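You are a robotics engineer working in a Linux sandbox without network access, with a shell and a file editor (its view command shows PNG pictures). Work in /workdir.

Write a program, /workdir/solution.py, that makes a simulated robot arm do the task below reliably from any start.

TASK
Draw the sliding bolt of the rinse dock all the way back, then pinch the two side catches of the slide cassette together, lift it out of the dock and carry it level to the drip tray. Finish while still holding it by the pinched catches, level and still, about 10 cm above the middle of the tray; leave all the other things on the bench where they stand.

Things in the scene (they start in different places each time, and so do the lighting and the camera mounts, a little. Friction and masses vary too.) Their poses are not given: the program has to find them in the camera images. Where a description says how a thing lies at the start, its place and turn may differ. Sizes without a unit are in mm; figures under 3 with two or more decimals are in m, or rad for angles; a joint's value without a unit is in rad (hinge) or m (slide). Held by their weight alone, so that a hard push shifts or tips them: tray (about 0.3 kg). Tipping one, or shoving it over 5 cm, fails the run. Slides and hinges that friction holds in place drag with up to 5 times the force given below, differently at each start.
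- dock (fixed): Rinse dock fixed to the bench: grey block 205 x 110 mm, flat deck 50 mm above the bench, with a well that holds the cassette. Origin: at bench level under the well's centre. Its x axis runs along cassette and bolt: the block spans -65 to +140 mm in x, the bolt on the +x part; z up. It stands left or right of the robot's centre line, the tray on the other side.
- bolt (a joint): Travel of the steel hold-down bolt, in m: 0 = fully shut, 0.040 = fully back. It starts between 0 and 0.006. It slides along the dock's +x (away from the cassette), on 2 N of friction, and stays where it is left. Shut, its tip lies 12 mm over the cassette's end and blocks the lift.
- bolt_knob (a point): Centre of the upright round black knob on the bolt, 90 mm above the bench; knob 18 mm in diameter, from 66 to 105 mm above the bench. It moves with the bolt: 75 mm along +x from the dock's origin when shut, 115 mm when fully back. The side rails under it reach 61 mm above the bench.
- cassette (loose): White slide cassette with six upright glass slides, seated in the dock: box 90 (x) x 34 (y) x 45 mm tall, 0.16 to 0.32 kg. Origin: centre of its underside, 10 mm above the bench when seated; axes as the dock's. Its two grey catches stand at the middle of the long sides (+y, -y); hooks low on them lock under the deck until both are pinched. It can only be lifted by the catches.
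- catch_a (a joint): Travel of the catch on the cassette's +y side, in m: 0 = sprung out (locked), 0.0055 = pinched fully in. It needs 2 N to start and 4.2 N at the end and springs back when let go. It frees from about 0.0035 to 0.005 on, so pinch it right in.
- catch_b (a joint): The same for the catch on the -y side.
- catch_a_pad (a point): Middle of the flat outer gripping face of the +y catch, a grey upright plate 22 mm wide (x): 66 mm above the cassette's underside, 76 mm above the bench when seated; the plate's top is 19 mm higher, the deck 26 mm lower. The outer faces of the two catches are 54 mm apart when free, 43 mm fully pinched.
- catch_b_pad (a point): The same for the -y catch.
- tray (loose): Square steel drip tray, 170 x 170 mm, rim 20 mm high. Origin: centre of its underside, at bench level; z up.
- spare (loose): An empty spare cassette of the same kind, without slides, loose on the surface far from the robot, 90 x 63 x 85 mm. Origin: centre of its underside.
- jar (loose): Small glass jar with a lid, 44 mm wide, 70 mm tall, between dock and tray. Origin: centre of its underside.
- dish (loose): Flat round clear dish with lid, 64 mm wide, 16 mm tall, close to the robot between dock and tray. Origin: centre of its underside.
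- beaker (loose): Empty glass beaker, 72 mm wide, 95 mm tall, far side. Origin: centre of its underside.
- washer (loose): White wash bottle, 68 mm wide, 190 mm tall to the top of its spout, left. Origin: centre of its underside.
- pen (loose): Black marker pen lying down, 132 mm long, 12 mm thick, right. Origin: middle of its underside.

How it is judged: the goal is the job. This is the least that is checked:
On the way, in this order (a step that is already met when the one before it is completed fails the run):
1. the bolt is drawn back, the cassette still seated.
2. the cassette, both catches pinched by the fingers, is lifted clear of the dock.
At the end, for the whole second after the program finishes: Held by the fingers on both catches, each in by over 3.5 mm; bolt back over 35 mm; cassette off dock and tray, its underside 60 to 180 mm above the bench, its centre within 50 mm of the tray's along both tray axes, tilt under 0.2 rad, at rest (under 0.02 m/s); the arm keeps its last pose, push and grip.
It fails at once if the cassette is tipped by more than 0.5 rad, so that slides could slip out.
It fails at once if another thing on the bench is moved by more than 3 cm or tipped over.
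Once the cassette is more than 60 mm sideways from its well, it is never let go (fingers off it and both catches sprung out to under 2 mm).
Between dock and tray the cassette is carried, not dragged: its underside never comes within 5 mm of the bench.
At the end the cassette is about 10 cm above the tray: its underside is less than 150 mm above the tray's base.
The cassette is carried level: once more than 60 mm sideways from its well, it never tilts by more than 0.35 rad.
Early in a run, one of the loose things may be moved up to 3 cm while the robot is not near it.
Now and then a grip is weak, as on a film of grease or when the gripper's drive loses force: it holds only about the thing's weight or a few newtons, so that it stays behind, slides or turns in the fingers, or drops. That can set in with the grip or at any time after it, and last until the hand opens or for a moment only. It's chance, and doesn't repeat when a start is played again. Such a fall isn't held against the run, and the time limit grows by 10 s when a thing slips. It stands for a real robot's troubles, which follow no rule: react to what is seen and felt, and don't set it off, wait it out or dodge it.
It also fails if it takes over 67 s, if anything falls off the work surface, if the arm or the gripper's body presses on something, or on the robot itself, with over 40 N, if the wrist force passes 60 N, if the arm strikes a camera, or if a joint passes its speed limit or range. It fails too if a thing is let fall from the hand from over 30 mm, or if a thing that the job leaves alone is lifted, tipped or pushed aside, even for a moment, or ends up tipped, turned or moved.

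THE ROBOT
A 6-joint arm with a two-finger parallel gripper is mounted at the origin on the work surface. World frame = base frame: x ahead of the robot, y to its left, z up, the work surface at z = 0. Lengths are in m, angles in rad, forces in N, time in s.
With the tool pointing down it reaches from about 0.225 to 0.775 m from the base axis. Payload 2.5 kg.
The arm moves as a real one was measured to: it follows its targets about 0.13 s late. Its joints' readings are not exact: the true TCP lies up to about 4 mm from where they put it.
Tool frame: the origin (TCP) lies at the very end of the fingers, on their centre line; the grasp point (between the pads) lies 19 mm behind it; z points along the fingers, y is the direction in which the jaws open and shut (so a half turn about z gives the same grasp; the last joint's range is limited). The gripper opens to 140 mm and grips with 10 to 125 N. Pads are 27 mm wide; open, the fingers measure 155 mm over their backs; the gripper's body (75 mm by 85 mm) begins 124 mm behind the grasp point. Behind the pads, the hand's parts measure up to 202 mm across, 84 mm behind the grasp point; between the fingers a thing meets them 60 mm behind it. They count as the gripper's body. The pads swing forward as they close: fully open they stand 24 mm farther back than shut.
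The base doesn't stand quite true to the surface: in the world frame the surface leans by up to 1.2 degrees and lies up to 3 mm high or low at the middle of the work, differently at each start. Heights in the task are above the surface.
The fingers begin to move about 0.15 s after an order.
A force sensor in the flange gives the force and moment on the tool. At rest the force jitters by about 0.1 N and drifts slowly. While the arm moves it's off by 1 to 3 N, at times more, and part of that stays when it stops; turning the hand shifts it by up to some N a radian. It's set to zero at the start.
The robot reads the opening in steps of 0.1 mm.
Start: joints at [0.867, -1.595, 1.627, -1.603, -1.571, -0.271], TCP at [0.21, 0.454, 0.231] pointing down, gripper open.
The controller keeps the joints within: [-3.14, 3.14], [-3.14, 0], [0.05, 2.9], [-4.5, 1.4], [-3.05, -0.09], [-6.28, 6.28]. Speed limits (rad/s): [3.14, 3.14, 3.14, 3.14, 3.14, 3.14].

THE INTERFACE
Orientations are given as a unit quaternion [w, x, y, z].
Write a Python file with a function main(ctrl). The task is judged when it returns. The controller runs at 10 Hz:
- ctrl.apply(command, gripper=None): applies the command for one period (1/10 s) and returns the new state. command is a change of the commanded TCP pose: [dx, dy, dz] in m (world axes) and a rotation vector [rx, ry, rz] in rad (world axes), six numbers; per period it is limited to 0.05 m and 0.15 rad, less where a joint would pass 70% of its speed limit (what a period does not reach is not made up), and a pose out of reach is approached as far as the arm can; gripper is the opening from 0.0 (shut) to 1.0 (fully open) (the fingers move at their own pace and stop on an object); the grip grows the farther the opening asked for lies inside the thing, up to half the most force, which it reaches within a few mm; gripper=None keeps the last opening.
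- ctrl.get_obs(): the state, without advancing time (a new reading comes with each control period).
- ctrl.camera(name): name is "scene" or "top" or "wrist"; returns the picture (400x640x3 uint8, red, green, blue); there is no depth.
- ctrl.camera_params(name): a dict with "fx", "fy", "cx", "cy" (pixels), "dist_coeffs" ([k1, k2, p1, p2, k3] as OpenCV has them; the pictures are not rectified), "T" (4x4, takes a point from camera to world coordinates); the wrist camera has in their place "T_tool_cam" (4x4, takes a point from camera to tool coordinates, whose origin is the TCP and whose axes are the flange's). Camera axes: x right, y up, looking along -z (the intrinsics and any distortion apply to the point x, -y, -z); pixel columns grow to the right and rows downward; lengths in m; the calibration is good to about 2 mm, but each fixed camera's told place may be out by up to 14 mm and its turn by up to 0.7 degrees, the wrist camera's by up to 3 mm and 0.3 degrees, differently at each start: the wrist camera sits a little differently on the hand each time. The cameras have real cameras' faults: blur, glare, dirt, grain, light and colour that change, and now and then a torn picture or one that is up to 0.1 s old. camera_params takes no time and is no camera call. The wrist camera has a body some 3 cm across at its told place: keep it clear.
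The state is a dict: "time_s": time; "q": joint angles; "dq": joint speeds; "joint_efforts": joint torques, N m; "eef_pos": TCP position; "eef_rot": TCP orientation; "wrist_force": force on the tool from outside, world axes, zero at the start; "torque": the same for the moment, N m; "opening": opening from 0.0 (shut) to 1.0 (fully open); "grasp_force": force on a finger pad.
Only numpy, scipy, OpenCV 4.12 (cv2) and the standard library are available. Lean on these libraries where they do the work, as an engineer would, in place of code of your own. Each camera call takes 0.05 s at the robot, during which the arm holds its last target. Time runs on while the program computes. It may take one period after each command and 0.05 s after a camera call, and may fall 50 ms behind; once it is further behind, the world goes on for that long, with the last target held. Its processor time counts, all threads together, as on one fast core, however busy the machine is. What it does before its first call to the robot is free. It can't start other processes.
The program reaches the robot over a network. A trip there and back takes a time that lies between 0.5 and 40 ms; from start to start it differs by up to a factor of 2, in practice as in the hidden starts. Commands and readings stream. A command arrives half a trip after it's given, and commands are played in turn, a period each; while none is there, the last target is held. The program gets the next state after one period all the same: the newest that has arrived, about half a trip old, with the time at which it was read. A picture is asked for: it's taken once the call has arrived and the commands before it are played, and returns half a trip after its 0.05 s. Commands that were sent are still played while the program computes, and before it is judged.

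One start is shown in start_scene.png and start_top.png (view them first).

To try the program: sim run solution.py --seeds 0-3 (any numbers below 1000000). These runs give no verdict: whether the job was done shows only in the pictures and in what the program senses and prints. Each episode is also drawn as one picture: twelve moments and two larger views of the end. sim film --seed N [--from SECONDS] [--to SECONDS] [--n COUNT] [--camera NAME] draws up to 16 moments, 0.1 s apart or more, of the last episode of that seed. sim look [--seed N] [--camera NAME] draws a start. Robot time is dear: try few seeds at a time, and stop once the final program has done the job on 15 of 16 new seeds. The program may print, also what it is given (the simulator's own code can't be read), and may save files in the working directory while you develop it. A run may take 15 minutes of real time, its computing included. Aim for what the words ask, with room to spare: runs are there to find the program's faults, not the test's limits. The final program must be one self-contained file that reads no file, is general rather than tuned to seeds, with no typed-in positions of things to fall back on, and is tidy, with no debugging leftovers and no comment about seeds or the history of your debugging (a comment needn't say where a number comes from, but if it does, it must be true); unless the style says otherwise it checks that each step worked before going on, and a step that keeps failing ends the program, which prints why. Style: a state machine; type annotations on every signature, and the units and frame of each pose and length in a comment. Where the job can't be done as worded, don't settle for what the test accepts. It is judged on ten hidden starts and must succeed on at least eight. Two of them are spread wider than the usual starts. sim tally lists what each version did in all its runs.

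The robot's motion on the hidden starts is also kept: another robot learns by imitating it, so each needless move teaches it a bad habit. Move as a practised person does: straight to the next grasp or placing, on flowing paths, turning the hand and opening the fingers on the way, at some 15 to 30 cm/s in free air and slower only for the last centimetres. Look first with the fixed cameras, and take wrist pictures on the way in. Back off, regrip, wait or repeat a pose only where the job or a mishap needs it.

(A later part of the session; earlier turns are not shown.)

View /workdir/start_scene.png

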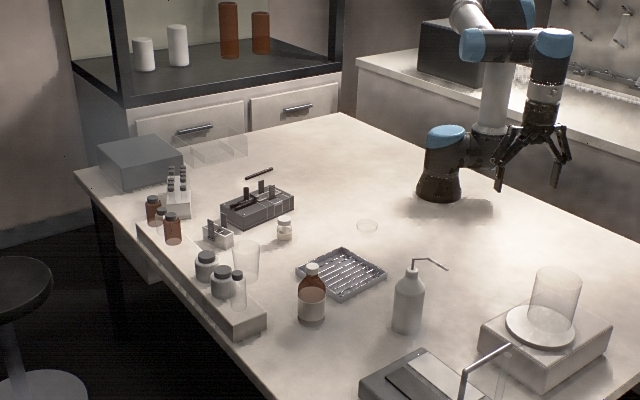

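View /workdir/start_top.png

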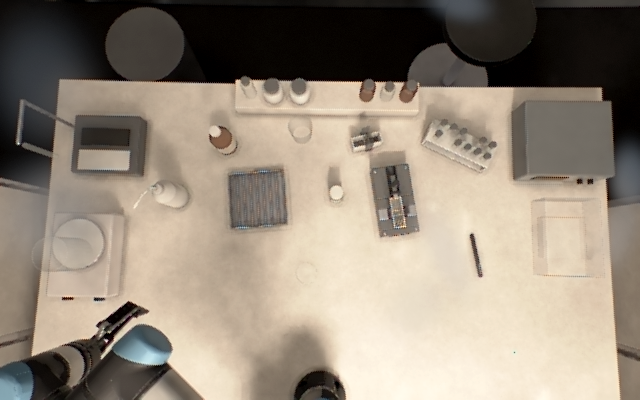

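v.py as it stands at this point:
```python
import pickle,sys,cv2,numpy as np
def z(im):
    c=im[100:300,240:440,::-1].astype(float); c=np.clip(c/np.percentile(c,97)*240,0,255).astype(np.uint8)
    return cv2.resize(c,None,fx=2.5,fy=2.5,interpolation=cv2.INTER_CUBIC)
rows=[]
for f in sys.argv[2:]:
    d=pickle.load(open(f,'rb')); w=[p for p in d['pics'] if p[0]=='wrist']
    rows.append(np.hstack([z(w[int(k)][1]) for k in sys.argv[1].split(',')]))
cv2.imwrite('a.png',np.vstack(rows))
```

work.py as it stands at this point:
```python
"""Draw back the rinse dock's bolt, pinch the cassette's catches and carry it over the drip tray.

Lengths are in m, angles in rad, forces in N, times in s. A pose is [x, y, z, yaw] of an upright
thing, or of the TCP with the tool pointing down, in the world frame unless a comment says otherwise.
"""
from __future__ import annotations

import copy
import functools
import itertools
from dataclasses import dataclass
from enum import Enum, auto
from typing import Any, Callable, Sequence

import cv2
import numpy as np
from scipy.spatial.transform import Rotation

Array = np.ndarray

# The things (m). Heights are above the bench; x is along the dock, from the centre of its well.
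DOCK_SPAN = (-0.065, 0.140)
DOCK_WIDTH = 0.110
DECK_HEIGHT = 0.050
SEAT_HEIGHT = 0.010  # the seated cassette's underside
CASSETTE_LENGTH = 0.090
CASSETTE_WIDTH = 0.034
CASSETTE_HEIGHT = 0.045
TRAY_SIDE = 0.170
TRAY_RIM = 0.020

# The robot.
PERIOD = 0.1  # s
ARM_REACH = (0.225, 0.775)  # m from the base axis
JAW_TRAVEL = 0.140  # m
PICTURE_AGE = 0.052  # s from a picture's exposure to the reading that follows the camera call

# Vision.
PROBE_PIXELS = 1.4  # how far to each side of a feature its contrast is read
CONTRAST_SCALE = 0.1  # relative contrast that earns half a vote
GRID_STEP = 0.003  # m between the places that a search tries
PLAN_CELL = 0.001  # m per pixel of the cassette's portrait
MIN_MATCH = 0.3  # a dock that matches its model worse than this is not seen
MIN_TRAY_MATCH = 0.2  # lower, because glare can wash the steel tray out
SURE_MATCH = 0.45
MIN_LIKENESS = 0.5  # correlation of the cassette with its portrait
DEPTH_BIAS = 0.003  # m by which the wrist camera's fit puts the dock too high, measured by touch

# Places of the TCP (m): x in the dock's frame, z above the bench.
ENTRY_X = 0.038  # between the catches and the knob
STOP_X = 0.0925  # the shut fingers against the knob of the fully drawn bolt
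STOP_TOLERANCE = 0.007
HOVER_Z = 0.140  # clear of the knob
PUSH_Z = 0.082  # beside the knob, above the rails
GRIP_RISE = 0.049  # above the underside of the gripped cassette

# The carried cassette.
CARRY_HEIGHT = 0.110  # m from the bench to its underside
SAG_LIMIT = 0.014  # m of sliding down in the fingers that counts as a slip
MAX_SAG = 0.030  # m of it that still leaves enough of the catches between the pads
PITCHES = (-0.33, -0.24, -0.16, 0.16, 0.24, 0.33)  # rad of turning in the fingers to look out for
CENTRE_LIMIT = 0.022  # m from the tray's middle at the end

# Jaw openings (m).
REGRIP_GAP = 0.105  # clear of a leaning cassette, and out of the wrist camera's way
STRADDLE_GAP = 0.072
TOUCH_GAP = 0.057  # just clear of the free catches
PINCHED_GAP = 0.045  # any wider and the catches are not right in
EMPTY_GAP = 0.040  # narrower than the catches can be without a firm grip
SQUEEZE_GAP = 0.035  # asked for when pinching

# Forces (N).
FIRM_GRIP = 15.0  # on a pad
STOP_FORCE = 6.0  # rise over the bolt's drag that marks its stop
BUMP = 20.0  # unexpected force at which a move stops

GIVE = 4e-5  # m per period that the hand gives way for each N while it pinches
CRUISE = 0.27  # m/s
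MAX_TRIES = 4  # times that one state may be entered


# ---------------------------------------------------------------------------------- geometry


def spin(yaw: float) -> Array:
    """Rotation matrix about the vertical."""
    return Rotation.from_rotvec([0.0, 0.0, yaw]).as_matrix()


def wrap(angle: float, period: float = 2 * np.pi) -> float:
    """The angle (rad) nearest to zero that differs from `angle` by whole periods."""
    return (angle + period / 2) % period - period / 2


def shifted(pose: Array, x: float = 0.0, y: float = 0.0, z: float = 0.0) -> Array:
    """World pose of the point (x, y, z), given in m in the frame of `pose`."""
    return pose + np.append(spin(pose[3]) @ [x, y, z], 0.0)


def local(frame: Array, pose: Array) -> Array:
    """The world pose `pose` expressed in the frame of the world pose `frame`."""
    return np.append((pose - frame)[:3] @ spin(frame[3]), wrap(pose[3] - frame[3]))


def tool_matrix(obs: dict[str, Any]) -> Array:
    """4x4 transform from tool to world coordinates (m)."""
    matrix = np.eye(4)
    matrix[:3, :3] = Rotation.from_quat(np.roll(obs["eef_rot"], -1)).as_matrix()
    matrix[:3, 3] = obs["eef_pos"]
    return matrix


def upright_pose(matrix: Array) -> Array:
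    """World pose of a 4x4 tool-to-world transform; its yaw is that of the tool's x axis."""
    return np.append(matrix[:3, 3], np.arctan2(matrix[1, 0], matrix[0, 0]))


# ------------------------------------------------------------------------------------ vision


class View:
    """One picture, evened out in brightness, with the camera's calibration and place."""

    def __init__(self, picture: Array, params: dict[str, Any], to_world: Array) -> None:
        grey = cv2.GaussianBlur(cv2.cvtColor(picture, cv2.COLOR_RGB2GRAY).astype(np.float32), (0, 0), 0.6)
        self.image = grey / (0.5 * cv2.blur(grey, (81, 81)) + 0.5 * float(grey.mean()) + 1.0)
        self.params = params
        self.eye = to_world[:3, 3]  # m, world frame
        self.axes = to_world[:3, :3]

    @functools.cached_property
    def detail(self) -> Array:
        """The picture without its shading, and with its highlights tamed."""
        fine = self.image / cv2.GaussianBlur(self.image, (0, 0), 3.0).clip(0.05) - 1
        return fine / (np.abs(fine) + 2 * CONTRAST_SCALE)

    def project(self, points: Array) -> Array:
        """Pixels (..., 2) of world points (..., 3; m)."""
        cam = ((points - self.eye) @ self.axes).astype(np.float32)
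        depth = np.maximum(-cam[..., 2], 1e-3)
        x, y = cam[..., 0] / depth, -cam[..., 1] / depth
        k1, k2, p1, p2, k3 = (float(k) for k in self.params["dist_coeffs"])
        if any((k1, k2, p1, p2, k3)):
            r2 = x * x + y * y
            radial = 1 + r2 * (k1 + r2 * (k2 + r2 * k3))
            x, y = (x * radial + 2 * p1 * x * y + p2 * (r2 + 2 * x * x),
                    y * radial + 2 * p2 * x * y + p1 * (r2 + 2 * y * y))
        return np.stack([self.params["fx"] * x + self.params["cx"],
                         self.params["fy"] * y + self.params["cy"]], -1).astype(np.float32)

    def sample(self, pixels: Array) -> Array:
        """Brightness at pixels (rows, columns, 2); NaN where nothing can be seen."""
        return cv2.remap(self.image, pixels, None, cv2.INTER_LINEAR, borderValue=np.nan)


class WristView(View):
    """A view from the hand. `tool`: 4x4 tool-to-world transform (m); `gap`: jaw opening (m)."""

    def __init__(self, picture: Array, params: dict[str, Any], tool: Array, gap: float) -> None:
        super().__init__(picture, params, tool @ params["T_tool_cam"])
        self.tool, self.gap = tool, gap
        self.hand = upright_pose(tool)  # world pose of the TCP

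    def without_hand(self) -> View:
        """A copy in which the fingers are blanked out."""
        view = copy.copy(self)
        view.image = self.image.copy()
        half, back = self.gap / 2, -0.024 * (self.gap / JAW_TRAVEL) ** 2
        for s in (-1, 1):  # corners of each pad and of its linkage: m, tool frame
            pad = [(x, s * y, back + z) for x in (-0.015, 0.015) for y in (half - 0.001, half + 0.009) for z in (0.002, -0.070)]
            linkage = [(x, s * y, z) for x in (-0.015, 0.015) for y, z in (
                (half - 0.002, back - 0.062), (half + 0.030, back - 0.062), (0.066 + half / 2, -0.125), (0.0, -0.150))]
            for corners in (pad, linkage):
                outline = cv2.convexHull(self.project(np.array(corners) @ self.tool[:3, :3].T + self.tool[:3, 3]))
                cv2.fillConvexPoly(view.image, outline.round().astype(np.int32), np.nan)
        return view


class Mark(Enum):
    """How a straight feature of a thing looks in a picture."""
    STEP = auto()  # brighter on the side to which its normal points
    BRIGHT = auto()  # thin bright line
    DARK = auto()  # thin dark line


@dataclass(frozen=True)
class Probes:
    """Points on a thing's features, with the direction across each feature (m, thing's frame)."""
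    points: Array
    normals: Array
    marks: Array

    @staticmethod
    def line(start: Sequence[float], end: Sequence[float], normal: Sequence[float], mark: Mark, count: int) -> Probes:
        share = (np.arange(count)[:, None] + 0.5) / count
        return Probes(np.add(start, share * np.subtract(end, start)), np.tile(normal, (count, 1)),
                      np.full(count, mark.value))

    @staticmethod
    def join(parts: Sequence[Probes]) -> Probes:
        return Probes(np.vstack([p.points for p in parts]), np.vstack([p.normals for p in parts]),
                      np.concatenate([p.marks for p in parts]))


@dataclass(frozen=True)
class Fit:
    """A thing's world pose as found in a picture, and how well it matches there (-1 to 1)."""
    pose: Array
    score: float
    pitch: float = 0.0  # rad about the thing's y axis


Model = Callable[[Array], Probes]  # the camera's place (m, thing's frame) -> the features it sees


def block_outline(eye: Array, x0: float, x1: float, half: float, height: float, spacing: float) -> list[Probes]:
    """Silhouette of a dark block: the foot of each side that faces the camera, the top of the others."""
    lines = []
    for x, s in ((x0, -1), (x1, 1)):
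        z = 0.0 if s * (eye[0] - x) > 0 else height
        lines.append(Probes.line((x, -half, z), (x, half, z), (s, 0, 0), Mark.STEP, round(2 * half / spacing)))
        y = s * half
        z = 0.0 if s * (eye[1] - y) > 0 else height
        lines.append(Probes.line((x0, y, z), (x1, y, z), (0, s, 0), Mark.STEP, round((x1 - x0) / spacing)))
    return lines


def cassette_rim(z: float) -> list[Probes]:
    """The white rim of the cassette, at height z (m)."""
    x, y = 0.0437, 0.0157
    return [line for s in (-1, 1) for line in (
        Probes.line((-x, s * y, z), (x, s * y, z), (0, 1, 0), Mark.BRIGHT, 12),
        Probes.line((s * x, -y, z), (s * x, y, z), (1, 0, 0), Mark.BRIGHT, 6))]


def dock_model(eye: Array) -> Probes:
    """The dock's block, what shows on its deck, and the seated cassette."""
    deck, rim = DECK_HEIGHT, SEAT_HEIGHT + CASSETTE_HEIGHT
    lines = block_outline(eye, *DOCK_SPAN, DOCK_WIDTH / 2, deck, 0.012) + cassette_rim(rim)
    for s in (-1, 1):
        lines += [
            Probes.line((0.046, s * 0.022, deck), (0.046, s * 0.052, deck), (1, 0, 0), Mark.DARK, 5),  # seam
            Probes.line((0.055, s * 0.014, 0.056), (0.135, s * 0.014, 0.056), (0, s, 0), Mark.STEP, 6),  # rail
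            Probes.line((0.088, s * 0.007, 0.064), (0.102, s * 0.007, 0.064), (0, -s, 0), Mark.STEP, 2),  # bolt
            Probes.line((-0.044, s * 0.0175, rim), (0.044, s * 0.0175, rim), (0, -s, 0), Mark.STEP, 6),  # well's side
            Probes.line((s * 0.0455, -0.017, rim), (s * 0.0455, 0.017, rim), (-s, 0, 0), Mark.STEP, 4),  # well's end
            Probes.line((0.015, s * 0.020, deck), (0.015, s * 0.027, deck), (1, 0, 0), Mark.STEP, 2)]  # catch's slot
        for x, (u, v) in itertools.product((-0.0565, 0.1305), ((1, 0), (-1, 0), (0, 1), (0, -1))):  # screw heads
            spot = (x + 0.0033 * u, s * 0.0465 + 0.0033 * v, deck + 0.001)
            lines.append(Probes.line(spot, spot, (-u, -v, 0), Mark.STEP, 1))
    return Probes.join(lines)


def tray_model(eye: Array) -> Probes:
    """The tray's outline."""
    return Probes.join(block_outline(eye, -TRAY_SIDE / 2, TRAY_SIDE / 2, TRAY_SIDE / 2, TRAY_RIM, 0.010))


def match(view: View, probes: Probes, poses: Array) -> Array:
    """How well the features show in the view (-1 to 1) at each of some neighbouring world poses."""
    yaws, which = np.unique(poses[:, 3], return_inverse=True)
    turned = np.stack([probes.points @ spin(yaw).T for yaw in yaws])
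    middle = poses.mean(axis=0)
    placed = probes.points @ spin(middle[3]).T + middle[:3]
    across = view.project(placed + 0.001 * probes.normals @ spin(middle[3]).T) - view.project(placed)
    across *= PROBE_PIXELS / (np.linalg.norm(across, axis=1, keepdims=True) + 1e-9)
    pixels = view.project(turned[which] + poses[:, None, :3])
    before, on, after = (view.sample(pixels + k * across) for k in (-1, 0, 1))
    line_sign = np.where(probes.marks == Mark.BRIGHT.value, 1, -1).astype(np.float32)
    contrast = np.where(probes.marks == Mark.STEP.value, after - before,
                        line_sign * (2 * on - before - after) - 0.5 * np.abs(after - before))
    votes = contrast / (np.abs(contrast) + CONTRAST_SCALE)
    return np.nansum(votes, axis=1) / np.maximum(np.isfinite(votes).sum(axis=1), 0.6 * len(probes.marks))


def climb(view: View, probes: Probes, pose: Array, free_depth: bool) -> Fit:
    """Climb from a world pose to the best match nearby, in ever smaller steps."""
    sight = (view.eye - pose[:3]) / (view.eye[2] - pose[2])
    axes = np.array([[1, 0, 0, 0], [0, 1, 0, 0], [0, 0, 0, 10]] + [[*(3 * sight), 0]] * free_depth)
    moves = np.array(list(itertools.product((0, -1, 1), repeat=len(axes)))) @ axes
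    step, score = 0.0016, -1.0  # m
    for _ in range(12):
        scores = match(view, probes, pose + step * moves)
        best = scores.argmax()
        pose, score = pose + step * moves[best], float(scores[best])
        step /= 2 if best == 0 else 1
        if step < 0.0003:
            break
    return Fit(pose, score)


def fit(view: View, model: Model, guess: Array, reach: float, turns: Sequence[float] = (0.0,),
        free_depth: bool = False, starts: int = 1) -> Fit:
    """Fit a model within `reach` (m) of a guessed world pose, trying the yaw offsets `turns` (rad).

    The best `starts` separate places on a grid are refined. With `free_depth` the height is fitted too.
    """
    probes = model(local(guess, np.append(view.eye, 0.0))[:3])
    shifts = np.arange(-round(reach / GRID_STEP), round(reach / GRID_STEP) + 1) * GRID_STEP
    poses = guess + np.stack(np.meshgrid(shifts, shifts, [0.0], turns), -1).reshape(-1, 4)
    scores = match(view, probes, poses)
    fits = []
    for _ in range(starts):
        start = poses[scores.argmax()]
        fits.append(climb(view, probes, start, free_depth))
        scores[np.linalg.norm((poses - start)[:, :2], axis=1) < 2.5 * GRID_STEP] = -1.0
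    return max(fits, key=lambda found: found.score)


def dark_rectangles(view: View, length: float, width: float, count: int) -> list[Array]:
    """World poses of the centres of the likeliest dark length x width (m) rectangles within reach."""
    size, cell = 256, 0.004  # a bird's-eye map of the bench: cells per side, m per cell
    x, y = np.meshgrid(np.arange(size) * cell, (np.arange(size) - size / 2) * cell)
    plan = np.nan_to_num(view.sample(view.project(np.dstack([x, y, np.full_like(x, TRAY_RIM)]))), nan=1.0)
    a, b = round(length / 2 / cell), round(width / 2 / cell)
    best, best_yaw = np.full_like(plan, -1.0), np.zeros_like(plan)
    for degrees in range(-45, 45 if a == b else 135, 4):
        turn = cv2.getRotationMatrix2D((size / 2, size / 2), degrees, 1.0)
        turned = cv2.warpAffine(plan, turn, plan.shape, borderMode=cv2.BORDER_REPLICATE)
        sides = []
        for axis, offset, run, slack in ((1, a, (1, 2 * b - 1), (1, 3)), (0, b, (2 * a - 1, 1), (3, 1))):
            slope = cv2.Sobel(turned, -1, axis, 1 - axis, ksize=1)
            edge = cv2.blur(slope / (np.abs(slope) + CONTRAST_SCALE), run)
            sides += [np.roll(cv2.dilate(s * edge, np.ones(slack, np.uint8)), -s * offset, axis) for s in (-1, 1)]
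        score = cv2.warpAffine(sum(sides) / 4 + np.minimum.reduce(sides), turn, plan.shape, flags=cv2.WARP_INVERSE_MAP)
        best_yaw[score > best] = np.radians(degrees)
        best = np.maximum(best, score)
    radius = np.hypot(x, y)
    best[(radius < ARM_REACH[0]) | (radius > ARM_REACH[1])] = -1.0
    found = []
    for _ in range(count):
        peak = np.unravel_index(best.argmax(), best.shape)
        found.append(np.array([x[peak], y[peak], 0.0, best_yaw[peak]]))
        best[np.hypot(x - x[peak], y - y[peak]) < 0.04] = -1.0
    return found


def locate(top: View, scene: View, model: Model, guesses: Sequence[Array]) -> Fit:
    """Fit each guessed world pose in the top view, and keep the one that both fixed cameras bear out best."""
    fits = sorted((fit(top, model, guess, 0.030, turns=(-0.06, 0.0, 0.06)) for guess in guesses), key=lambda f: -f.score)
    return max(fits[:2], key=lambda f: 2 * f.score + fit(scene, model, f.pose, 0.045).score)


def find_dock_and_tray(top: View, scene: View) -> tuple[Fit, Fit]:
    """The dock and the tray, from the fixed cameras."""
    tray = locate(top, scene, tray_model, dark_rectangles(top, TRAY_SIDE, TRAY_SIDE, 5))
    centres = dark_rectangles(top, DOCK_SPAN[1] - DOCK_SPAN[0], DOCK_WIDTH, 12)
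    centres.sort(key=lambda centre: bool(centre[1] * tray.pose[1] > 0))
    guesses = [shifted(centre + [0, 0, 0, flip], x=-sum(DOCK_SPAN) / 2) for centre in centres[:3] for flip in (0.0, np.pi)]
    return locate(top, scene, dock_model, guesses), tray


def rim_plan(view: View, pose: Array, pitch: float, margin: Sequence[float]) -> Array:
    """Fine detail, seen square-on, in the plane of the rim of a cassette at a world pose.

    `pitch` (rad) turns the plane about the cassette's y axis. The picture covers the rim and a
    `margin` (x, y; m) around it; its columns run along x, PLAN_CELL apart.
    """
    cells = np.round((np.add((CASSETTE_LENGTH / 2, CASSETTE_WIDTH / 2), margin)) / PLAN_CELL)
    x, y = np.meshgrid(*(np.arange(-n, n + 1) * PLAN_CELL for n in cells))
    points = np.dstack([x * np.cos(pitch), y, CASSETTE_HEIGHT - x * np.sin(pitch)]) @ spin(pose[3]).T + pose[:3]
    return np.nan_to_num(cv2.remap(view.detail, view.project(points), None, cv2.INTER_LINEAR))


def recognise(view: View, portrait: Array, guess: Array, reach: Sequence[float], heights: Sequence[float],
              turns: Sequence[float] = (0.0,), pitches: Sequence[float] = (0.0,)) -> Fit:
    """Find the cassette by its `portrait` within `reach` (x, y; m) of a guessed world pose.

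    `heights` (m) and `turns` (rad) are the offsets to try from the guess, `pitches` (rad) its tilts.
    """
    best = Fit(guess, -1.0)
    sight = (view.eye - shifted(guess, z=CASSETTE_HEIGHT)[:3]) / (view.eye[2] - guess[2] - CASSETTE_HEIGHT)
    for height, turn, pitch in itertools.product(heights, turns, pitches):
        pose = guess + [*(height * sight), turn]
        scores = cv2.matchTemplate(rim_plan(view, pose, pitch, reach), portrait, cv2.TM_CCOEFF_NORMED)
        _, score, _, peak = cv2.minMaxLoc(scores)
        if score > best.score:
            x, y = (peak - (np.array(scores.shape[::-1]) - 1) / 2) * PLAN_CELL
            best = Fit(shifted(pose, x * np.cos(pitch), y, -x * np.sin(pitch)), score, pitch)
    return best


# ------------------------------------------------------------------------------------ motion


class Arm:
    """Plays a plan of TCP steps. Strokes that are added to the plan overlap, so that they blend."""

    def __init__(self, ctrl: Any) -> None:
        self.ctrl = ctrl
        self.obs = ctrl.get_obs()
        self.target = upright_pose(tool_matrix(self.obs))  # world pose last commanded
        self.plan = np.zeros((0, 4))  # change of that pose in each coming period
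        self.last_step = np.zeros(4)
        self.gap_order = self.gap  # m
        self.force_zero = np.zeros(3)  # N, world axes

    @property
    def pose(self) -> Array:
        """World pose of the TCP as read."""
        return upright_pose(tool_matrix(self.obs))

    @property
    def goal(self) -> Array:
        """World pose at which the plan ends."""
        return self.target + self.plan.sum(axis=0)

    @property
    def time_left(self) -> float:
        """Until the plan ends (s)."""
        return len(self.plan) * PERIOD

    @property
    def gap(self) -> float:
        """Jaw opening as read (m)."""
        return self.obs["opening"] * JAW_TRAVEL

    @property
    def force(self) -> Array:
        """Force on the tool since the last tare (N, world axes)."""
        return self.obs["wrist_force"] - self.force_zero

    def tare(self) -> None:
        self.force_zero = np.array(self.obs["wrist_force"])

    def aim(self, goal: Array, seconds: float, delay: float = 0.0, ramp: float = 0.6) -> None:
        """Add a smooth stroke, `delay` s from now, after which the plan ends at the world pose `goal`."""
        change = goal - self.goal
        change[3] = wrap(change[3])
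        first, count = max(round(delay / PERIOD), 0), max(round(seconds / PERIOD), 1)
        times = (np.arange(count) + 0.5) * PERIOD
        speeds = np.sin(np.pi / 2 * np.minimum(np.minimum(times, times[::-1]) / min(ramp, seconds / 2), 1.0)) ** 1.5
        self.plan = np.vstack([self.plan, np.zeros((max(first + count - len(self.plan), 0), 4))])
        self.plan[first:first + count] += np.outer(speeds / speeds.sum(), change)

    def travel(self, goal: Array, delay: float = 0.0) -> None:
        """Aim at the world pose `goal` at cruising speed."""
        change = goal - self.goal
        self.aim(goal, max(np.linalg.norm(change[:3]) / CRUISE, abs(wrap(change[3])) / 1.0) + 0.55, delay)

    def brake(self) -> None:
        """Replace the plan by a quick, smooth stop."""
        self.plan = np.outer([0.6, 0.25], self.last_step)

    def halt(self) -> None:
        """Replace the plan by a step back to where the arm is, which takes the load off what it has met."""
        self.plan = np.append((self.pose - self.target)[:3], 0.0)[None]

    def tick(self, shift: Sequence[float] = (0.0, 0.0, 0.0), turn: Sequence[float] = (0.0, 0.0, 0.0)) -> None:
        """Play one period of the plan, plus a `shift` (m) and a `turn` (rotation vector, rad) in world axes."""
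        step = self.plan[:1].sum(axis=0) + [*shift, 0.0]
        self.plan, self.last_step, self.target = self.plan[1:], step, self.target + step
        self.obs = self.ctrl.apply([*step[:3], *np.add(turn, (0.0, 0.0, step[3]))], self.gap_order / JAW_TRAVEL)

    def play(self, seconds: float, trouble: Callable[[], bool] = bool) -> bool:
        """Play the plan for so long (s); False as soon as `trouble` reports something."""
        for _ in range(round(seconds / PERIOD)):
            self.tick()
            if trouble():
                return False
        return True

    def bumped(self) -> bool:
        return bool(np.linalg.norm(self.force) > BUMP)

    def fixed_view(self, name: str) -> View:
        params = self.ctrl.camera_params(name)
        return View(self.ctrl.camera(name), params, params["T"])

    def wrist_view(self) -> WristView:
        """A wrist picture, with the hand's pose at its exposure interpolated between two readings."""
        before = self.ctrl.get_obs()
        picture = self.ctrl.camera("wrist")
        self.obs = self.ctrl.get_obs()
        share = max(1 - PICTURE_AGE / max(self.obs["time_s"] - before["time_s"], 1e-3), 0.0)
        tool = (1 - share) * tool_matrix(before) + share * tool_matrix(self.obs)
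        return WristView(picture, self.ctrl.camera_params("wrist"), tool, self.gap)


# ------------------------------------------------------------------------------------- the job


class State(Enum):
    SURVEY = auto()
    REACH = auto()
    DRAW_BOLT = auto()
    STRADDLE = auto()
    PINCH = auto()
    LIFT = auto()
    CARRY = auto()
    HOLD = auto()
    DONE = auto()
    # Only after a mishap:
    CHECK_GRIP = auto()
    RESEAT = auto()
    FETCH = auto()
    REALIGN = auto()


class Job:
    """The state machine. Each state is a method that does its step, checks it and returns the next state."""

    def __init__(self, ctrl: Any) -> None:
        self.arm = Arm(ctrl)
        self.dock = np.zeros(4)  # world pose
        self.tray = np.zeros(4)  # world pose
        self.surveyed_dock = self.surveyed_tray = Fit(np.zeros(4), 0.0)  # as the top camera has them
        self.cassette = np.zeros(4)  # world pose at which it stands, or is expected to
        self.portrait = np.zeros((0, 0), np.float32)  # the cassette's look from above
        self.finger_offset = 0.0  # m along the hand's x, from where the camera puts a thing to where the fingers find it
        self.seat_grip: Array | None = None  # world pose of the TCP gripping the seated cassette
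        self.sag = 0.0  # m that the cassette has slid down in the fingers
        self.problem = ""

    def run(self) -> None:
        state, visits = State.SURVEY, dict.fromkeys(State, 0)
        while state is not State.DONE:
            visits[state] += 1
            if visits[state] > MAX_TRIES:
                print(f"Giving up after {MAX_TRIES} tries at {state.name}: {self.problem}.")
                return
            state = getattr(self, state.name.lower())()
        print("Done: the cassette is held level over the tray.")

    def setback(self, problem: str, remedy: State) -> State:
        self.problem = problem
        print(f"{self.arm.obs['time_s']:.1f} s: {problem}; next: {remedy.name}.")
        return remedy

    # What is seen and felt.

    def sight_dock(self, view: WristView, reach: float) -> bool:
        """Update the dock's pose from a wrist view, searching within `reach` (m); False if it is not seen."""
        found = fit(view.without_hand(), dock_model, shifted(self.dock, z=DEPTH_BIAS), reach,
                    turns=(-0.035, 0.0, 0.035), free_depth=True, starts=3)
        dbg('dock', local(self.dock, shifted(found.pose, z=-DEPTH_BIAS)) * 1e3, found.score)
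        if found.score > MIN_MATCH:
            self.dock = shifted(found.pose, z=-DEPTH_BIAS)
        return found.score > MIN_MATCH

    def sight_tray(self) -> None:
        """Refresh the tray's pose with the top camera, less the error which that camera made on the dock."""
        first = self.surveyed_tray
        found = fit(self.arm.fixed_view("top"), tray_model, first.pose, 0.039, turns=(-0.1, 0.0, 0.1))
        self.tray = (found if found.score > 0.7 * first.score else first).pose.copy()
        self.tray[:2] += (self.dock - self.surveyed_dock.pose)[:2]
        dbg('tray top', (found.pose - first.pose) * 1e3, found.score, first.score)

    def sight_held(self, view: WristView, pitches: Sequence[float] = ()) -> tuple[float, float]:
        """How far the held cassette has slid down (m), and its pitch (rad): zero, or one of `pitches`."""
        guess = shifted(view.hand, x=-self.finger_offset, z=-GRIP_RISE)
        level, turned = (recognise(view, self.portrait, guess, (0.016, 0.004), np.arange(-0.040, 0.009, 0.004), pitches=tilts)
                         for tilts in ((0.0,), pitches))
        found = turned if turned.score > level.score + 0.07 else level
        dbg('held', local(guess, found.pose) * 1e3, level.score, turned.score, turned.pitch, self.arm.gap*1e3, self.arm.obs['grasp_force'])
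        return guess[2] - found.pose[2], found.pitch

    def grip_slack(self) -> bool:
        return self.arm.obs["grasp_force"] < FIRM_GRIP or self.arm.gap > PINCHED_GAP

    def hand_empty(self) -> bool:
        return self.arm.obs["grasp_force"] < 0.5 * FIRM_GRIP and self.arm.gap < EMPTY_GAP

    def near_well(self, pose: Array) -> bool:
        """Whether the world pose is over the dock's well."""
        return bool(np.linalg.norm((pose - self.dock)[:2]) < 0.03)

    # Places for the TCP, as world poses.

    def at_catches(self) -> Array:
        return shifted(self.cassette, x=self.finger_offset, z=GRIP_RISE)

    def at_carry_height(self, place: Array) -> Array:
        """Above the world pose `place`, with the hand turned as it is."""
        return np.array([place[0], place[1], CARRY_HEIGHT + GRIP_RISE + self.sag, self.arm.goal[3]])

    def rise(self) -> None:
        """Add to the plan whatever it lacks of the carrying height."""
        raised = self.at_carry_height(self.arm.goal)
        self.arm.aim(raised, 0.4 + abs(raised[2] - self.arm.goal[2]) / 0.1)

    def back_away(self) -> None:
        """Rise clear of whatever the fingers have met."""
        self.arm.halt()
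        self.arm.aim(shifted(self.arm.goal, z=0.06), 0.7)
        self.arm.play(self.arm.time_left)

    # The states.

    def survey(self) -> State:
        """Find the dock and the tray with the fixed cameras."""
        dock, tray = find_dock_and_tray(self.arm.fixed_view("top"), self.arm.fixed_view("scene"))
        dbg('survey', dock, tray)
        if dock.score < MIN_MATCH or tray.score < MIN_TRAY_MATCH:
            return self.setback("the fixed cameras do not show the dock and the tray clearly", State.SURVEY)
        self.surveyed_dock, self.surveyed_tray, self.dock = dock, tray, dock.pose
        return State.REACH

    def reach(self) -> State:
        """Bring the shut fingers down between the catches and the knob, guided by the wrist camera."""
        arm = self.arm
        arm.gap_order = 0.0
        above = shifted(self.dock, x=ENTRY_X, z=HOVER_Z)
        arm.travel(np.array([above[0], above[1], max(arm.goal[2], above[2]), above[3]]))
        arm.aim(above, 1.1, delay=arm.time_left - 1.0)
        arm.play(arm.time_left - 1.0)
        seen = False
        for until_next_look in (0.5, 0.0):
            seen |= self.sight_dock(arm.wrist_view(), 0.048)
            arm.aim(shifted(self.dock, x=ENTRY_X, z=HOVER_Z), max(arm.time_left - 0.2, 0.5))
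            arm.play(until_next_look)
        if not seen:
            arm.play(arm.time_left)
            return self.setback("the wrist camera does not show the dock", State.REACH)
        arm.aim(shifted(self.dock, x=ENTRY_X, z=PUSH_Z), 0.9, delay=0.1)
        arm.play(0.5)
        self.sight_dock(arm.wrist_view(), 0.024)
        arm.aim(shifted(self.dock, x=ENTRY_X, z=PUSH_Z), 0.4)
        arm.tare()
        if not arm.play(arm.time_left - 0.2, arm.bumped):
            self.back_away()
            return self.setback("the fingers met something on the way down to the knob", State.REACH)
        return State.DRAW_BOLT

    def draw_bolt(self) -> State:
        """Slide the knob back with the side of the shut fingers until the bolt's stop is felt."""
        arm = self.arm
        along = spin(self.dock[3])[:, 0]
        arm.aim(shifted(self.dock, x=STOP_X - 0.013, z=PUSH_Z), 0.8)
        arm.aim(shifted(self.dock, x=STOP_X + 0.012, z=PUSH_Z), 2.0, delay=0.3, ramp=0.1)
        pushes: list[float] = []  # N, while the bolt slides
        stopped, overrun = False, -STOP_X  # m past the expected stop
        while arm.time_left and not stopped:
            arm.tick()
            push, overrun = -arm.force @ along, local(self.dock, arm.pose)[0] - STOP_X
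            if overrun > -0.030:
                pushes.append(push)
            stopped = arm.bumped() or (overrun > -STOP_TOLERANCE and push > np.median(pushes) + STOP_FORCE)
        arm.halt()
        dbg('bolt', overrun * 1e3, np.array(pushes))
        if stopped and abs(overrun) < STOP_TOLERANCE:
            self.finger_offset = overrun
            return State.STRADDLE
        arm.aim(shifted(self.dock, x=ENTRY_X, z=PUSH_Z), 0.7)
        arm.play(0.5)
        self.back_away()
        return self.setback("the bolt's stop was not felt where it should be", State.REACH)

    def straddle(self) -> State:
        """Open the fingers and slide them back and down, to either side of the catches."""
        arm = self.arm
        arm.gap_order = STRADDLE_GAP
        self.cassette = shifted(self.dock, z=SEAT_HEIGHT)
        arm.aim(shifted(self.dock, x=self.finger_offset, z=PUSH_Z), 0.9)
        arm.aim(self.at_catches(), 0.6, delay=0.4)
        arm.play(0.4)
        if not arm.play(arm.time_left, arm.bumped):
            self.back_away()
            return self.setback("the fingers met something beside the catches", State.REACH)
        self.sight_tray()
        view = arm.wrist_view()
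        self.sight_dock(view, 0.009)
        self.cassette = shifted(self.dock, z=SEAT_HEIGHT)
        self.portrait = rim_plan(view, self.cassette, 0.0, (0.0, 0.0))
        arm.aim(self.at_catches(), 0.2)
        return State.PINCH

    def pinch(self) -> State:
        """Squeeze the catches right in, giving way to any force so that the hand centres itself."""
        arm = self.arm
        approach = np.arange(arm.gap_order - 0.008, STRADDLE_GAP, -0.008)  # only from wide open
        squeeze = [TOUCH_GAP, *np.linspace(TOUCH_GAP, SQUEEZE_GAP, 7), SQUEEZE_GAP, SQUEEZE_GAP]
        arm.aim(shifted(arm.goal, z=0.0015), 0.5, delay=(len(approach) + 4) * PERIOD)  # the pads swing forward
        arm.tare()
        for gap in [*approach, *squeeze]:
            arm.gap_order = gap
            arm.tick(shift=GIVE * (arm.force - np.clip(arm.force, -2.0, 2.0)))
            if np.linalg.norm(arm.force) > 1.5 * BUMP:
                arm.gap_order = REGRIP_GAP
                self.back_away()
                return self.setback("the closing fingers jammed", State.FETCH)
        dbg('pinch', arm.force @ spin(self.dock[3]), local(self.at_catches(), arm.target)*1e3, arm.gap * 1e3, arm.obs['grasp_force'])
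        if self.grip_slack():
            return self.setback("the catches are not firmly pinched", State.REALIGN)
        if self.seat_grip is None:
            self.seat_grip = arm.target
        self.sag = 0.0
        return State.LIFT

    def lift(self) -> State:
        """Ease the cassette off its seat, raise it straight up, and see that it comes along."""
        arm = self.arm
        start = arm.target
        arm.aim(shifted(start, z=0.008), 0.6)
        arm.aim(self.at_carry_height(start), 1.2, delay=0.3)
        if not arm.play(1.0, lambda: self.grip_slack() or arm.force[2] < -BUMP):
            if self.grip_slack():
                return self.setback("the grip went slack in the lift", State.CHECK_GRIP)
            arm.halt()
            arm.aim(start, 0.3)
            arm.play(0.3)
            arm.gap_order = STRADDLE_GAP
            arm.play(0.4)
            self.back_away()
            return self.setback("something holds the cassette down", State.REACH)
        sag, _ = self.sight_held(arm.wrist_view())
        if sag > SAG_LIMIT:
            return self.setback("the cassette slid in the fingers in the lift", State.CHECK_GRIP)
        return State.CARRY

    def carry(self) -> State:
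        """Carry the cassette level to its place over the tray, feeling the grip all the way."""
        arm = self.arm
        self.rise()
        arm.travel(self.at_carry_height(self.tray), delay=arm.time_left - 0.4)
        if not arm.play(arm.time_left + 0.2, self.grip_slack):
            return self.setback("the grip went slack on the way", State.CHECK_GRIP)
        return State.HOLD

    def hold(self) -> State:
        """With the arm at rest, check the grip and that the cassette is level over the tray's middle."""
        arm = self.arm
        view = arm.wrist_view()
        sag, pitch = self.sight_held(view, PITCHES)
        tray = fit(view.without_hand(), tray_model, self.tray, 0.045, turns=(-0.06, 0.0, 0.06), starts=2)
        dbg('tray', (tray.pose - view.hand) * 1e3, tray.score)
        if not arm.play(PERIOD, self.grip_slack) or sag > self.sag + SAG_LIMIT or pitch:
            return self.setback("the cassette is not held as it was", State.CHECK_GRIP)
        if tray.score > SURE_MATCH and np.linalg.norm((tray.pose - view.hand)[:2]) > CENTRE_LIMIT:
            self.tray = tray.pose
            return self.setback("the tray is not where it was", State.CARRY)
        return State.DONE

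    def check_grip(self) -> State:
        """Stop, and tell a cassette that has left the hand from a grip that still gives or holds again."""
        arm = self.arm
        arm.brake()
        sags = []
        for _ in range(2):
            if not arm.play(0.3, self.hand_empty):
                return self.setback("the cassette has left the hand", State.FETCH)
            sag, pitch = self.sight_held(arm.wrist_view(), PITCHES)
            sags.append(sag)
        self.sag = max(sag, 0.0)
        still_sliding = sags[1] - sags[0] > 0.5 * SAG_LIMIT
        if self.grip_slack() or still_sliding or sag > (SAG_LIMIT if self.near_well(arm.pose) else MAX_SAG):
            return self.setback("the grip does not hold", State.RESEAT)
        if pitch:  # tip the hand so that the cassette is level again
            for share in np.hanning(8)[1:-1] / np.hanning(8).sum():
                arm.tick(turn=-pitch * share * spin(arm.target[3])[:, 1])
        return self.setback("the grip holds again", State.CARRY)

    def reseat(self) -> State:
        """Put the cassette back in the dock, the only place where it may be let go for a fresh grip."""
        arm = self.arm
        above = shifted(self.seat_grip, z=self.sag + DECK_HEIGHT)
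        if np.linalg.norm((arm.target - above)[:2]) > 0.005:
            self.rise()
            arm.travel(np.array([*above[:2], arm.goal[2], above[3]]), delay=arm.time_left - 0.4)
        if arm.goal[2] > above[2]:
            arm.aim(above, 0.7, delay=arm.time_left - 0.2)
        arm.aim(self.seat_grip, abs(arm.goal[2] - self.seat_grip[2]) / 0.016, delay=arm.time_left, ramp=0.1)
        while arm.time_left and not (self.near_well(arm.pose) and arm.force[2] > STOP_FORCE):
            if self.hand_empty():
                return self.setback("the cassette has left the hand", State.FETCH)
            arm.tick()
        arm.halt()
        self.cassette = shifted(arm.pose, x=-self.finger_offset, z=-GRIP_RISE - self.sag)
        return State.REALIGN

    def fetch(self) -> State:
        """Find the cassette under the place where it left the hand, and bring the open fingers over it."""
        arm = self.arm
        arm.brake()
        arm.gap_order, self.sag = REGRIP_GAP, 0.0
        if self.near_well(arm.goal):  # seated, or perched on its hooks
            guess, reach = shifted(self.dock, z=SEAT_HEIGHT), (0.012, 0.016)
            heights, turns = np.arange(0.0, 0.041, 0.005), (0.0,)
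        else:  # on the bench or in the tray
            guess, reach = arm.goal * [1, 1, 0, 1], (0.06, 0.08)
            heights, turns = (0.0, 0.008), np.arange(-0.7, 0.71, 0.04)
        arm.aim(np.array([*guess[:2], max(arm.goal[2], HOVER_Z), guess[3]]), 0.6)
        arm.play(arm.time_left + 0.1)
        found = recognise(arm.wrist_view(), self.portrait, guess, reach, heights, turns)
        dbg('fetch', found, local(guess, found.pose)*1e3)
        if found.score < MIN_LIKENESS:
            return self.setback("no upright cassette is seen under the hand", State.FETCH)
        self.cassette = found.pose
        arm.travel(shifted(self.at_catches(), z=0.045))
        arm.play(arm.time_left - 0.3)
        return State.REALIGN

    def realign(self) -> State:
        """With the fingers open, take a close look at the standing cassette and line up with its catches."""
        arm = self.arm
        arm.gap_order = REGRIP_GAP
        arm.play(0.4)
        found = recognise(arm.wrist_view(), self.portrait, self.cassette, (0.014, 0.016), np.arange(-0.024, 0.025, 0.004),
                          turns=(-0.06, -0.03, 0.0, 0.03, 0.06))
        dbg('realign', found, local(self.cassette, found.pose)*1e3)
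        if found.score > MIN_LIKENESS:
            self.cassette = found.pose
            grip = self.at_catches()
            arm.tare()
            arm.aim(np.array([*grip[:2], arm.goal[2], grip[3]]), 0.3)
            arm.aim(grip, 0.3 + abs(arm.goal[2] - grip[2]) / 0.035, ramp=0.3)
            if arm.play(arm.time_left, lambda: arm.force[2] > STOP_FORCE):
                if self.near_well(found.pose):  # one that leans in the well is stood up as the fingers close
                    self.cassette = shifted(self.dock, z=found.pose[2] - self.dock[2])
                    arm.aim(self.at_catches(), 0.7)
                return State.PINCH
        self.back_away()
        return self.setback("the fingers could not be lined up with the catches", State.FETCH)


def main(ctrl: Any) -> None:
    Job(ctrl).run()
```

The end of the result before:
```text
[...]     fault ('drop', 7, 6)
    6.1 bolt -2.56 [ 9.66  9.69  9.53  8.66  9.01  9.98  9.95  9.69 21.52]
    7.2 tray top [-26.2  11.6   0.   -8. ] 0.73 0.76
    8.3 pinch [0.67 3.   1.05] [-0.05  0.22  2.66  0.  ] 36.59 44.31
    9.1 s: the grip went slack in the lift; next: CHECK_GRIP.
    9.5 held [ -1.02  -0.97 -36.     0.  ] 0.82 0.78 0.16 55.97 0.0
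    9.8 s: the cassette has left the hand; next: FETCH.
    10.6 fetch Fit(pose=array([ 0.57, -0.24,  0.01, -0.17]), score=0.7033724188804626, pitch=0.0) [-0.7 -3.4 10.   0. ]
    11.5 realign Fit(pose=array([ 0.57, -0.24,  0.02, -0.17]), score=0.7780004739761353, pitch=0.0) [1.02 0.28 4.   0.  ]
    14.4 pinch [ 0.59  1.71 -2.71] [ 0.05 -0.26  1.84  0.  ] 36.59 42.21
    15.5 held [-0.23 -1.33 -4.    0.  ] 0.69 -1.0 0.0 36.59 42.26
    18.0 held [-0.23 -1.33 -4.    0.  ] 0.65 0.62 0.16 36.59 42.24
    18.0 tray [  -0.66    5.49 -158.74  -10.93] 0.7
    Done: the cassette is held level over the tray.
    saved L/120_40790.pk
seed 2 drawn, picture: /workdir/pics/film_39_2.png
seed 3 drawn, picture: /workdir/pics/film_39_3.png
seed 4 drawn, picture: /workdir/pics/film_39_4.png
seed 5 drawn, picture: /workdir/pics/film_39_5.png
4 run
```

```bash
cd /workdir; cat > t4.py <<'E'
from work import *
import pickle
np.set_printoptions(precision=1,suppress=True)
d=pickle.load(open('L/118_41055.pk','rb')); par=d['par']['wrist']; w=[p for p in d['pics'] if p[0]=='wrist']
vs=[WristView(p[1],par,tool_matrix(p[3]),.04) for p in w]
g=shifted(vs[3].hand,-.001,0,-.05); por=rim_plan(vs[3],g,0,(0,0)); v=vs[-1]; g=shifted(v.hand,-.001,0,-.05); print(v.tool*100)
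o=[rim_plan(vs[3],shifted(vs[3].hand,-.001,0,-.05),0,(.01,.01))]
for p in (-.27,0,.27):
    r=recognise(v,por,g,(.016,.004),np.arange(-.02,.03,.004),pitches=(p,)); print(p,r.score,local(g,r.pose)*1e3); o.append(rim_plan(v,g,p,(.01,.01)))
cv2.imwrite('b.png',cv2.resize((np.hstack(o)*160+128).clip(0,255).astype(np.uint8),None,fx=4,fy=4))
E
python3 t4.py; python3 v.py 3,4,5 L/118*
```

View /workdir/a.png

View /workdir/b.png

```text
[[ 91.2 -32.3 -25.2  49.2]
 [-31.2 -94.6   8.6 -25.1]
 [-26.7  -0.  -96.4  15.9]
 [  0.    0.    0.  100. ]]
-0.27 0.3814876079559326 [16.1 -0.5 17.6  0. ]
0 0.36326512694358826 [12.5  0.2 24.   0. ]
0.27 0.34467971324920654 [-1.9 -1.   0.5  0. ]
```

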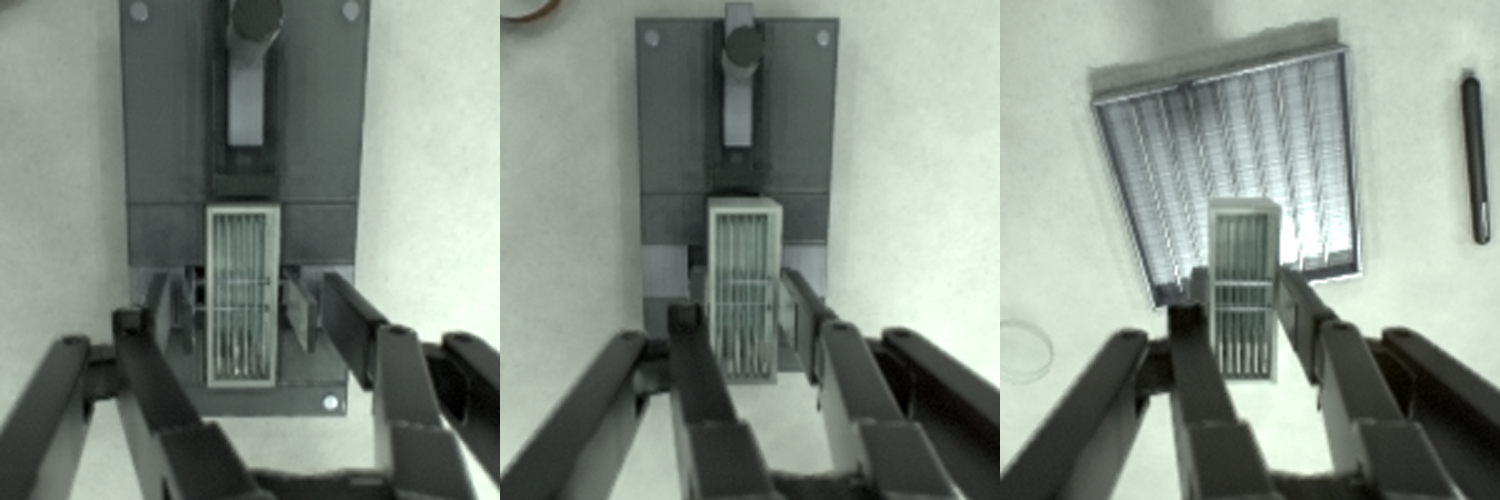

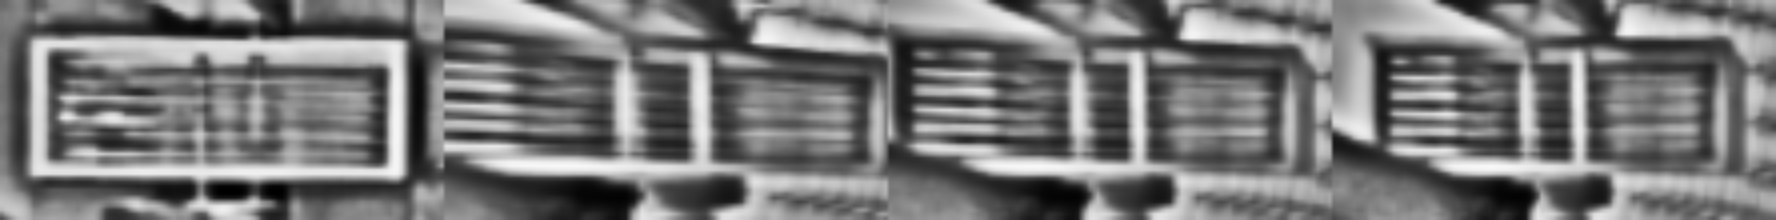

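```bash
cd /workdir; python3 - <<'E'
s=open('work.py').read()
def sub(a,b,new):
    global s
    i=s.index(a); j=s.index(b,i); s=s[:i]+new+s[j:]
sub("    def sight_held","    def grip_slack",'''    def sight_sag(self) -> tuple[float, WristView]:
        """How far (m) the held cassette has slid down in the fingers, and the view that shows it."""
        view = self.arm.wrist_view()
        gripped = shifted(view.hand, x=-self.finger_offset, z=-GRIP_RISE)
        unmoved = recognise(view, self.portrait, shifted(gripped, z=-self.sag), (0.005, 0.004), (-0.006, 0.0, 0.006))
        slid = recognise(view, self.portrait, gripped, (0.016, 0.004), np.arange(-0.039, 0.001, 0.003))
        dbg('held', local(gripped, slid.pose) * 1e3, unmoved.score, slid.score, self.arm.gap*1e3, self.arm.obs['grasp_force'])
        if slid.score > max(unmoved.score + 0.08, MIN_LIKENESS):
            return gripped[2] - slid.pose[2], view
        return self.sag, view

''')
sub("def rim_plan","\n# ---------",'''def rim_plan(view: View, pose: Array, margin: Sequence[float] = (0.0, 0.0)) -> Array:
    """Fine detail, seen from straight above, in the plane of the rim of a cassette at a world pose.

    The picture covers the rim and a `margin` (x, y; m) around it; its columns run along the cassette's x.
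    """
    cells = np.round(np.add((CASSETTE_LENGTH / 2, CASSETTE_WIDTH / 2), margin) / PLAN_CELL)
    x, y = np.meshgrid(*(np.arange(-n, n + 1) * PLAN_CELL for n in cells))
    points = np.dstack([x, y, np.full_like(x, CASSETTE_HEIGHT)]) @ spin(pose[3]).T + pose[:3]
    return cv2.remap(view.detail, view.project(points), None, cv2.INTER_LINEAR)


def recognise(view: View, portrait: Array, guess: Array, reach: Sequence[float], heights: Sequence[float],
              turns: Sequence[float] = (0.0,)) -> Fit:
    """Find the cassette by its `portrait` (a rim plan) within `reach` (x, y; m) of a guessed world pose.

    `heights` (m, along the line of sight) and `turns` (rad) are the offsets from the guess to try.
    """
    sight = (view.eye - shifted(guess, z=CASSETTE_HEIGHT)[:3]) / (view.eye[2] - guess[2] - CASSETTE_HEIGHT)
    fits = []
    for height, turn in itertools.product(heights, turns):
        pose = guess + [*(height * sight), turn]
        scores = cv2.matchTemplate(rim_plan(view, pose, reach), portrait, cv2.TM_CCOEFF_NORMED)
        _, score, _, peak = cv2.minMaxLoc(scores)
        x, y = (peak - (np.array(scores.shape[::-1]) - 1) / 2) * PLAN_CELL
        fits.append(Fit(shifted(pose, x, y), score))
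    return max(fits, key=lambda found: found.score)

''')
s=s.replace("    pitch: float = 0.0  # rad about the thing's y axis\n","").replace("rim_plan(view, self.cassette, 0.0, (0.0, 0.0))","rim_plan(view, self.cassette)")
s=s.replace("PITCHES = (-0.33, -0.24, -0.16, 0.16, 0.24, 0.33)  # rad of turning in the fingers to look out for\n","")
s=s.replace("sag, _ = self.sight_held(arm.wrist_view())","sag, _ = self.sight_sag()")
s=s.replace("        view = arm.wrist_view()\n        sag, pitch = self.sight_held(view, PITCHES)\n","        sag, view = self.sight_sag()\n").replace("sag > self.sag + SAG_LIMIT or pitch:","sag > self.sag + SAG_LIMIT:").replace("sag, pitch = self.sight_held(arm.wrist_view(), PITCHES)\n            sags.append(sag)\n        self.sag = max(sag, 0.0)\n        still_sliding = sags[1] - sags[0] > 0.5 * SAG_LIMIT","self.sag, _ = self.sight_sag()\n            sags.append(self.sag)\n        still_sliding = sags[1] > sags[0]").replace("or sag > (SAG_LIMIT if","or self.sag > (SAG_LIMIT if").replace("SAG_LIMIT = 0.014","SAG_LIMIT = 0.010")
sub("        if pitch:  # tip","        return self.setback(\"the grip holds again","")
s=s.replace(''', turn: Sequence[float] = (0.0, 0.0, 0.0)) -> None:
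        """Play one period of the plan, plus a `shift` (m) and a `turn` (rotation vector, rad) in world axes."""''',''') -> None:
        """Play one period of the plan, plus a `shift` (m, world axes)."""''').replace("*np.add(turn, (0.0, 0.0, step[3]))]","0.0, 0.0, step[3]]")
s=s.replace("check the grip and that the cassette is level over the tray's middle","check the grip and that the cassette is over the tray's middle").replace("(tray.pose - held.pose)","(tray.pose - view.hand)")
open('work.py','w').write(s)
E
cat > t4.py <<'E'
from work import *
import pickle,glob
np.set_printoptions(precision=2,suppress=True)
for f in sorted(glob.glob('L/*')):
  d=pickle.load(open(f,'rb')); par=d['par']['wrist']; w=[p for p in d['pics'] if p[0]=='wrist']
  vs=[WristView(p[1],par,tool_matrix(p[3]),.04) for p in w]; k=4 if f<'L/102' else 3
  line=f
  for v,p in list(zip(vs,w))[k+1:]:
    if p[3]['grasp_force']<15: continue
    line+=' |'
    for m in (0,-.002):
      por=rim_plan(vs[k],shifted(vs[k].hand,-.001,0,-.05),(m,m)); g=shifted(v.hand,-.001,0,-.049)
      a=recognise(v,por,g,(.005+m,.004+m),(-.006,0,.006)); b=recognise(v,por,g,(.016+m,.004+m),np.arange(-.039,-.011,.003))
      line+=' %.2f/%.2f'%(a.score,b.score)
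  print(line)
E
python3 t4.py
```

```text
L/100_42116.pk | 0.71/0.65 0.75/0.70 | 0.67/0.59 0.72/0.64 | 0.68/0.59 0.73/0.65 | 0.55/0.46 0.59/0.54 | 0.55/0.48 0.58/0.54
L/101_41378.pk | 0.77/0.65 0.77/0.65 | 0.74/0.61 0.75/0.60 | 0.75/0.60 0.76/0.59 | 0.62/0.44 0.62/0.44 | 0.69/0.50 0.69/0.51
L/102_39919.pk | 0.64/0.46 0.69/0.57 | 0.59/0.43 0.67/0.56 | 0.52/0.37 0.60/0.46 | 0.57/0.38 0.66/0.47 | 0.61/0.38 0.68/0.48
L/103_40740.pk | 0.74/0.58 0.76/0.59 | 0.72/0.54 0.75/0.56 | 0.67/0.46 0.69/0.47 | 0.71/0.48 0.72/0.48 | 0.69/0.48 0.72/0.49
L/104_40790.pk | 0.70/0.58 0.76/0.60 | 0.69/0.55 0.76/0.60 | 0.59/0.44 0.65/0.48 | 0.52/0.37 0.60/0.44 | 0.62/0.47 0.71/0.54
L/105_41055.pk | 0.70/0.61 0.72/0.61 | 0.65/0.57 0.67/0.58 | 0.49/0.31 0.48/0.34 | 0.61/0.47 0.60/0.46 | 0.61/0.49 0.59/0.48
L/106_39919.pk | 0.38/0.76 0.42/0.78 | 0.38/0.76 0.41/0.78 | 0.63/0.50 0.66/0.57 | 0.61/0.48 0.65/0.52
L/107_40740.pk | 0.73/0.59 0.81/0.67 | 0.72/0.56 0.76/0.62 | 0.67/0.51 0.72/0.56
L/108_41378.pk | 0.67/0.63 0.77/0.72
L/109_42116.pk | 0.67/0.50 0.76/0.54
L/110_41378.pk | 0.67/0.60 0.76/0.66
L/111_39919.pk | 0.66/0.64 0.67/0.66
L/112_42116.pk | 0.64/0.55 0.73/0.61
L/113_40740.pk
L/114_39919.pk | 0.66/0.61 0.65/0.60 | 0.62/0.56 0.61/0.50
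L/115_42116.pk | 0.63/0.53 0.71/0.57 | 0.58/0.46 0.63/0.43 | 0.56/0.46 0.60/0.40
L/116_41378.pk | 0.68/0.62 0.79/0.69 | 0.66/0.56 0.73/0.59 | 0.65/0.57 0.72/0.59
L/117_41055.pk | 0.66/0.64 0.72/0.69 | 0.35/0.29 0.29/0.26
L/118_41055.pk | 0.65/0.60 0.71/0.65 | 0.30/0.25 0.27/0.29
L/119_39919.pk | 0.61/0.50 0.68/0.55 | 0.60/0.45 0.65/0.47
L/120_40790.pk | 0.61/0.52 0.67/0.59 | 0.59/0.48 0.66/0.57
L/121_40740.pk
```

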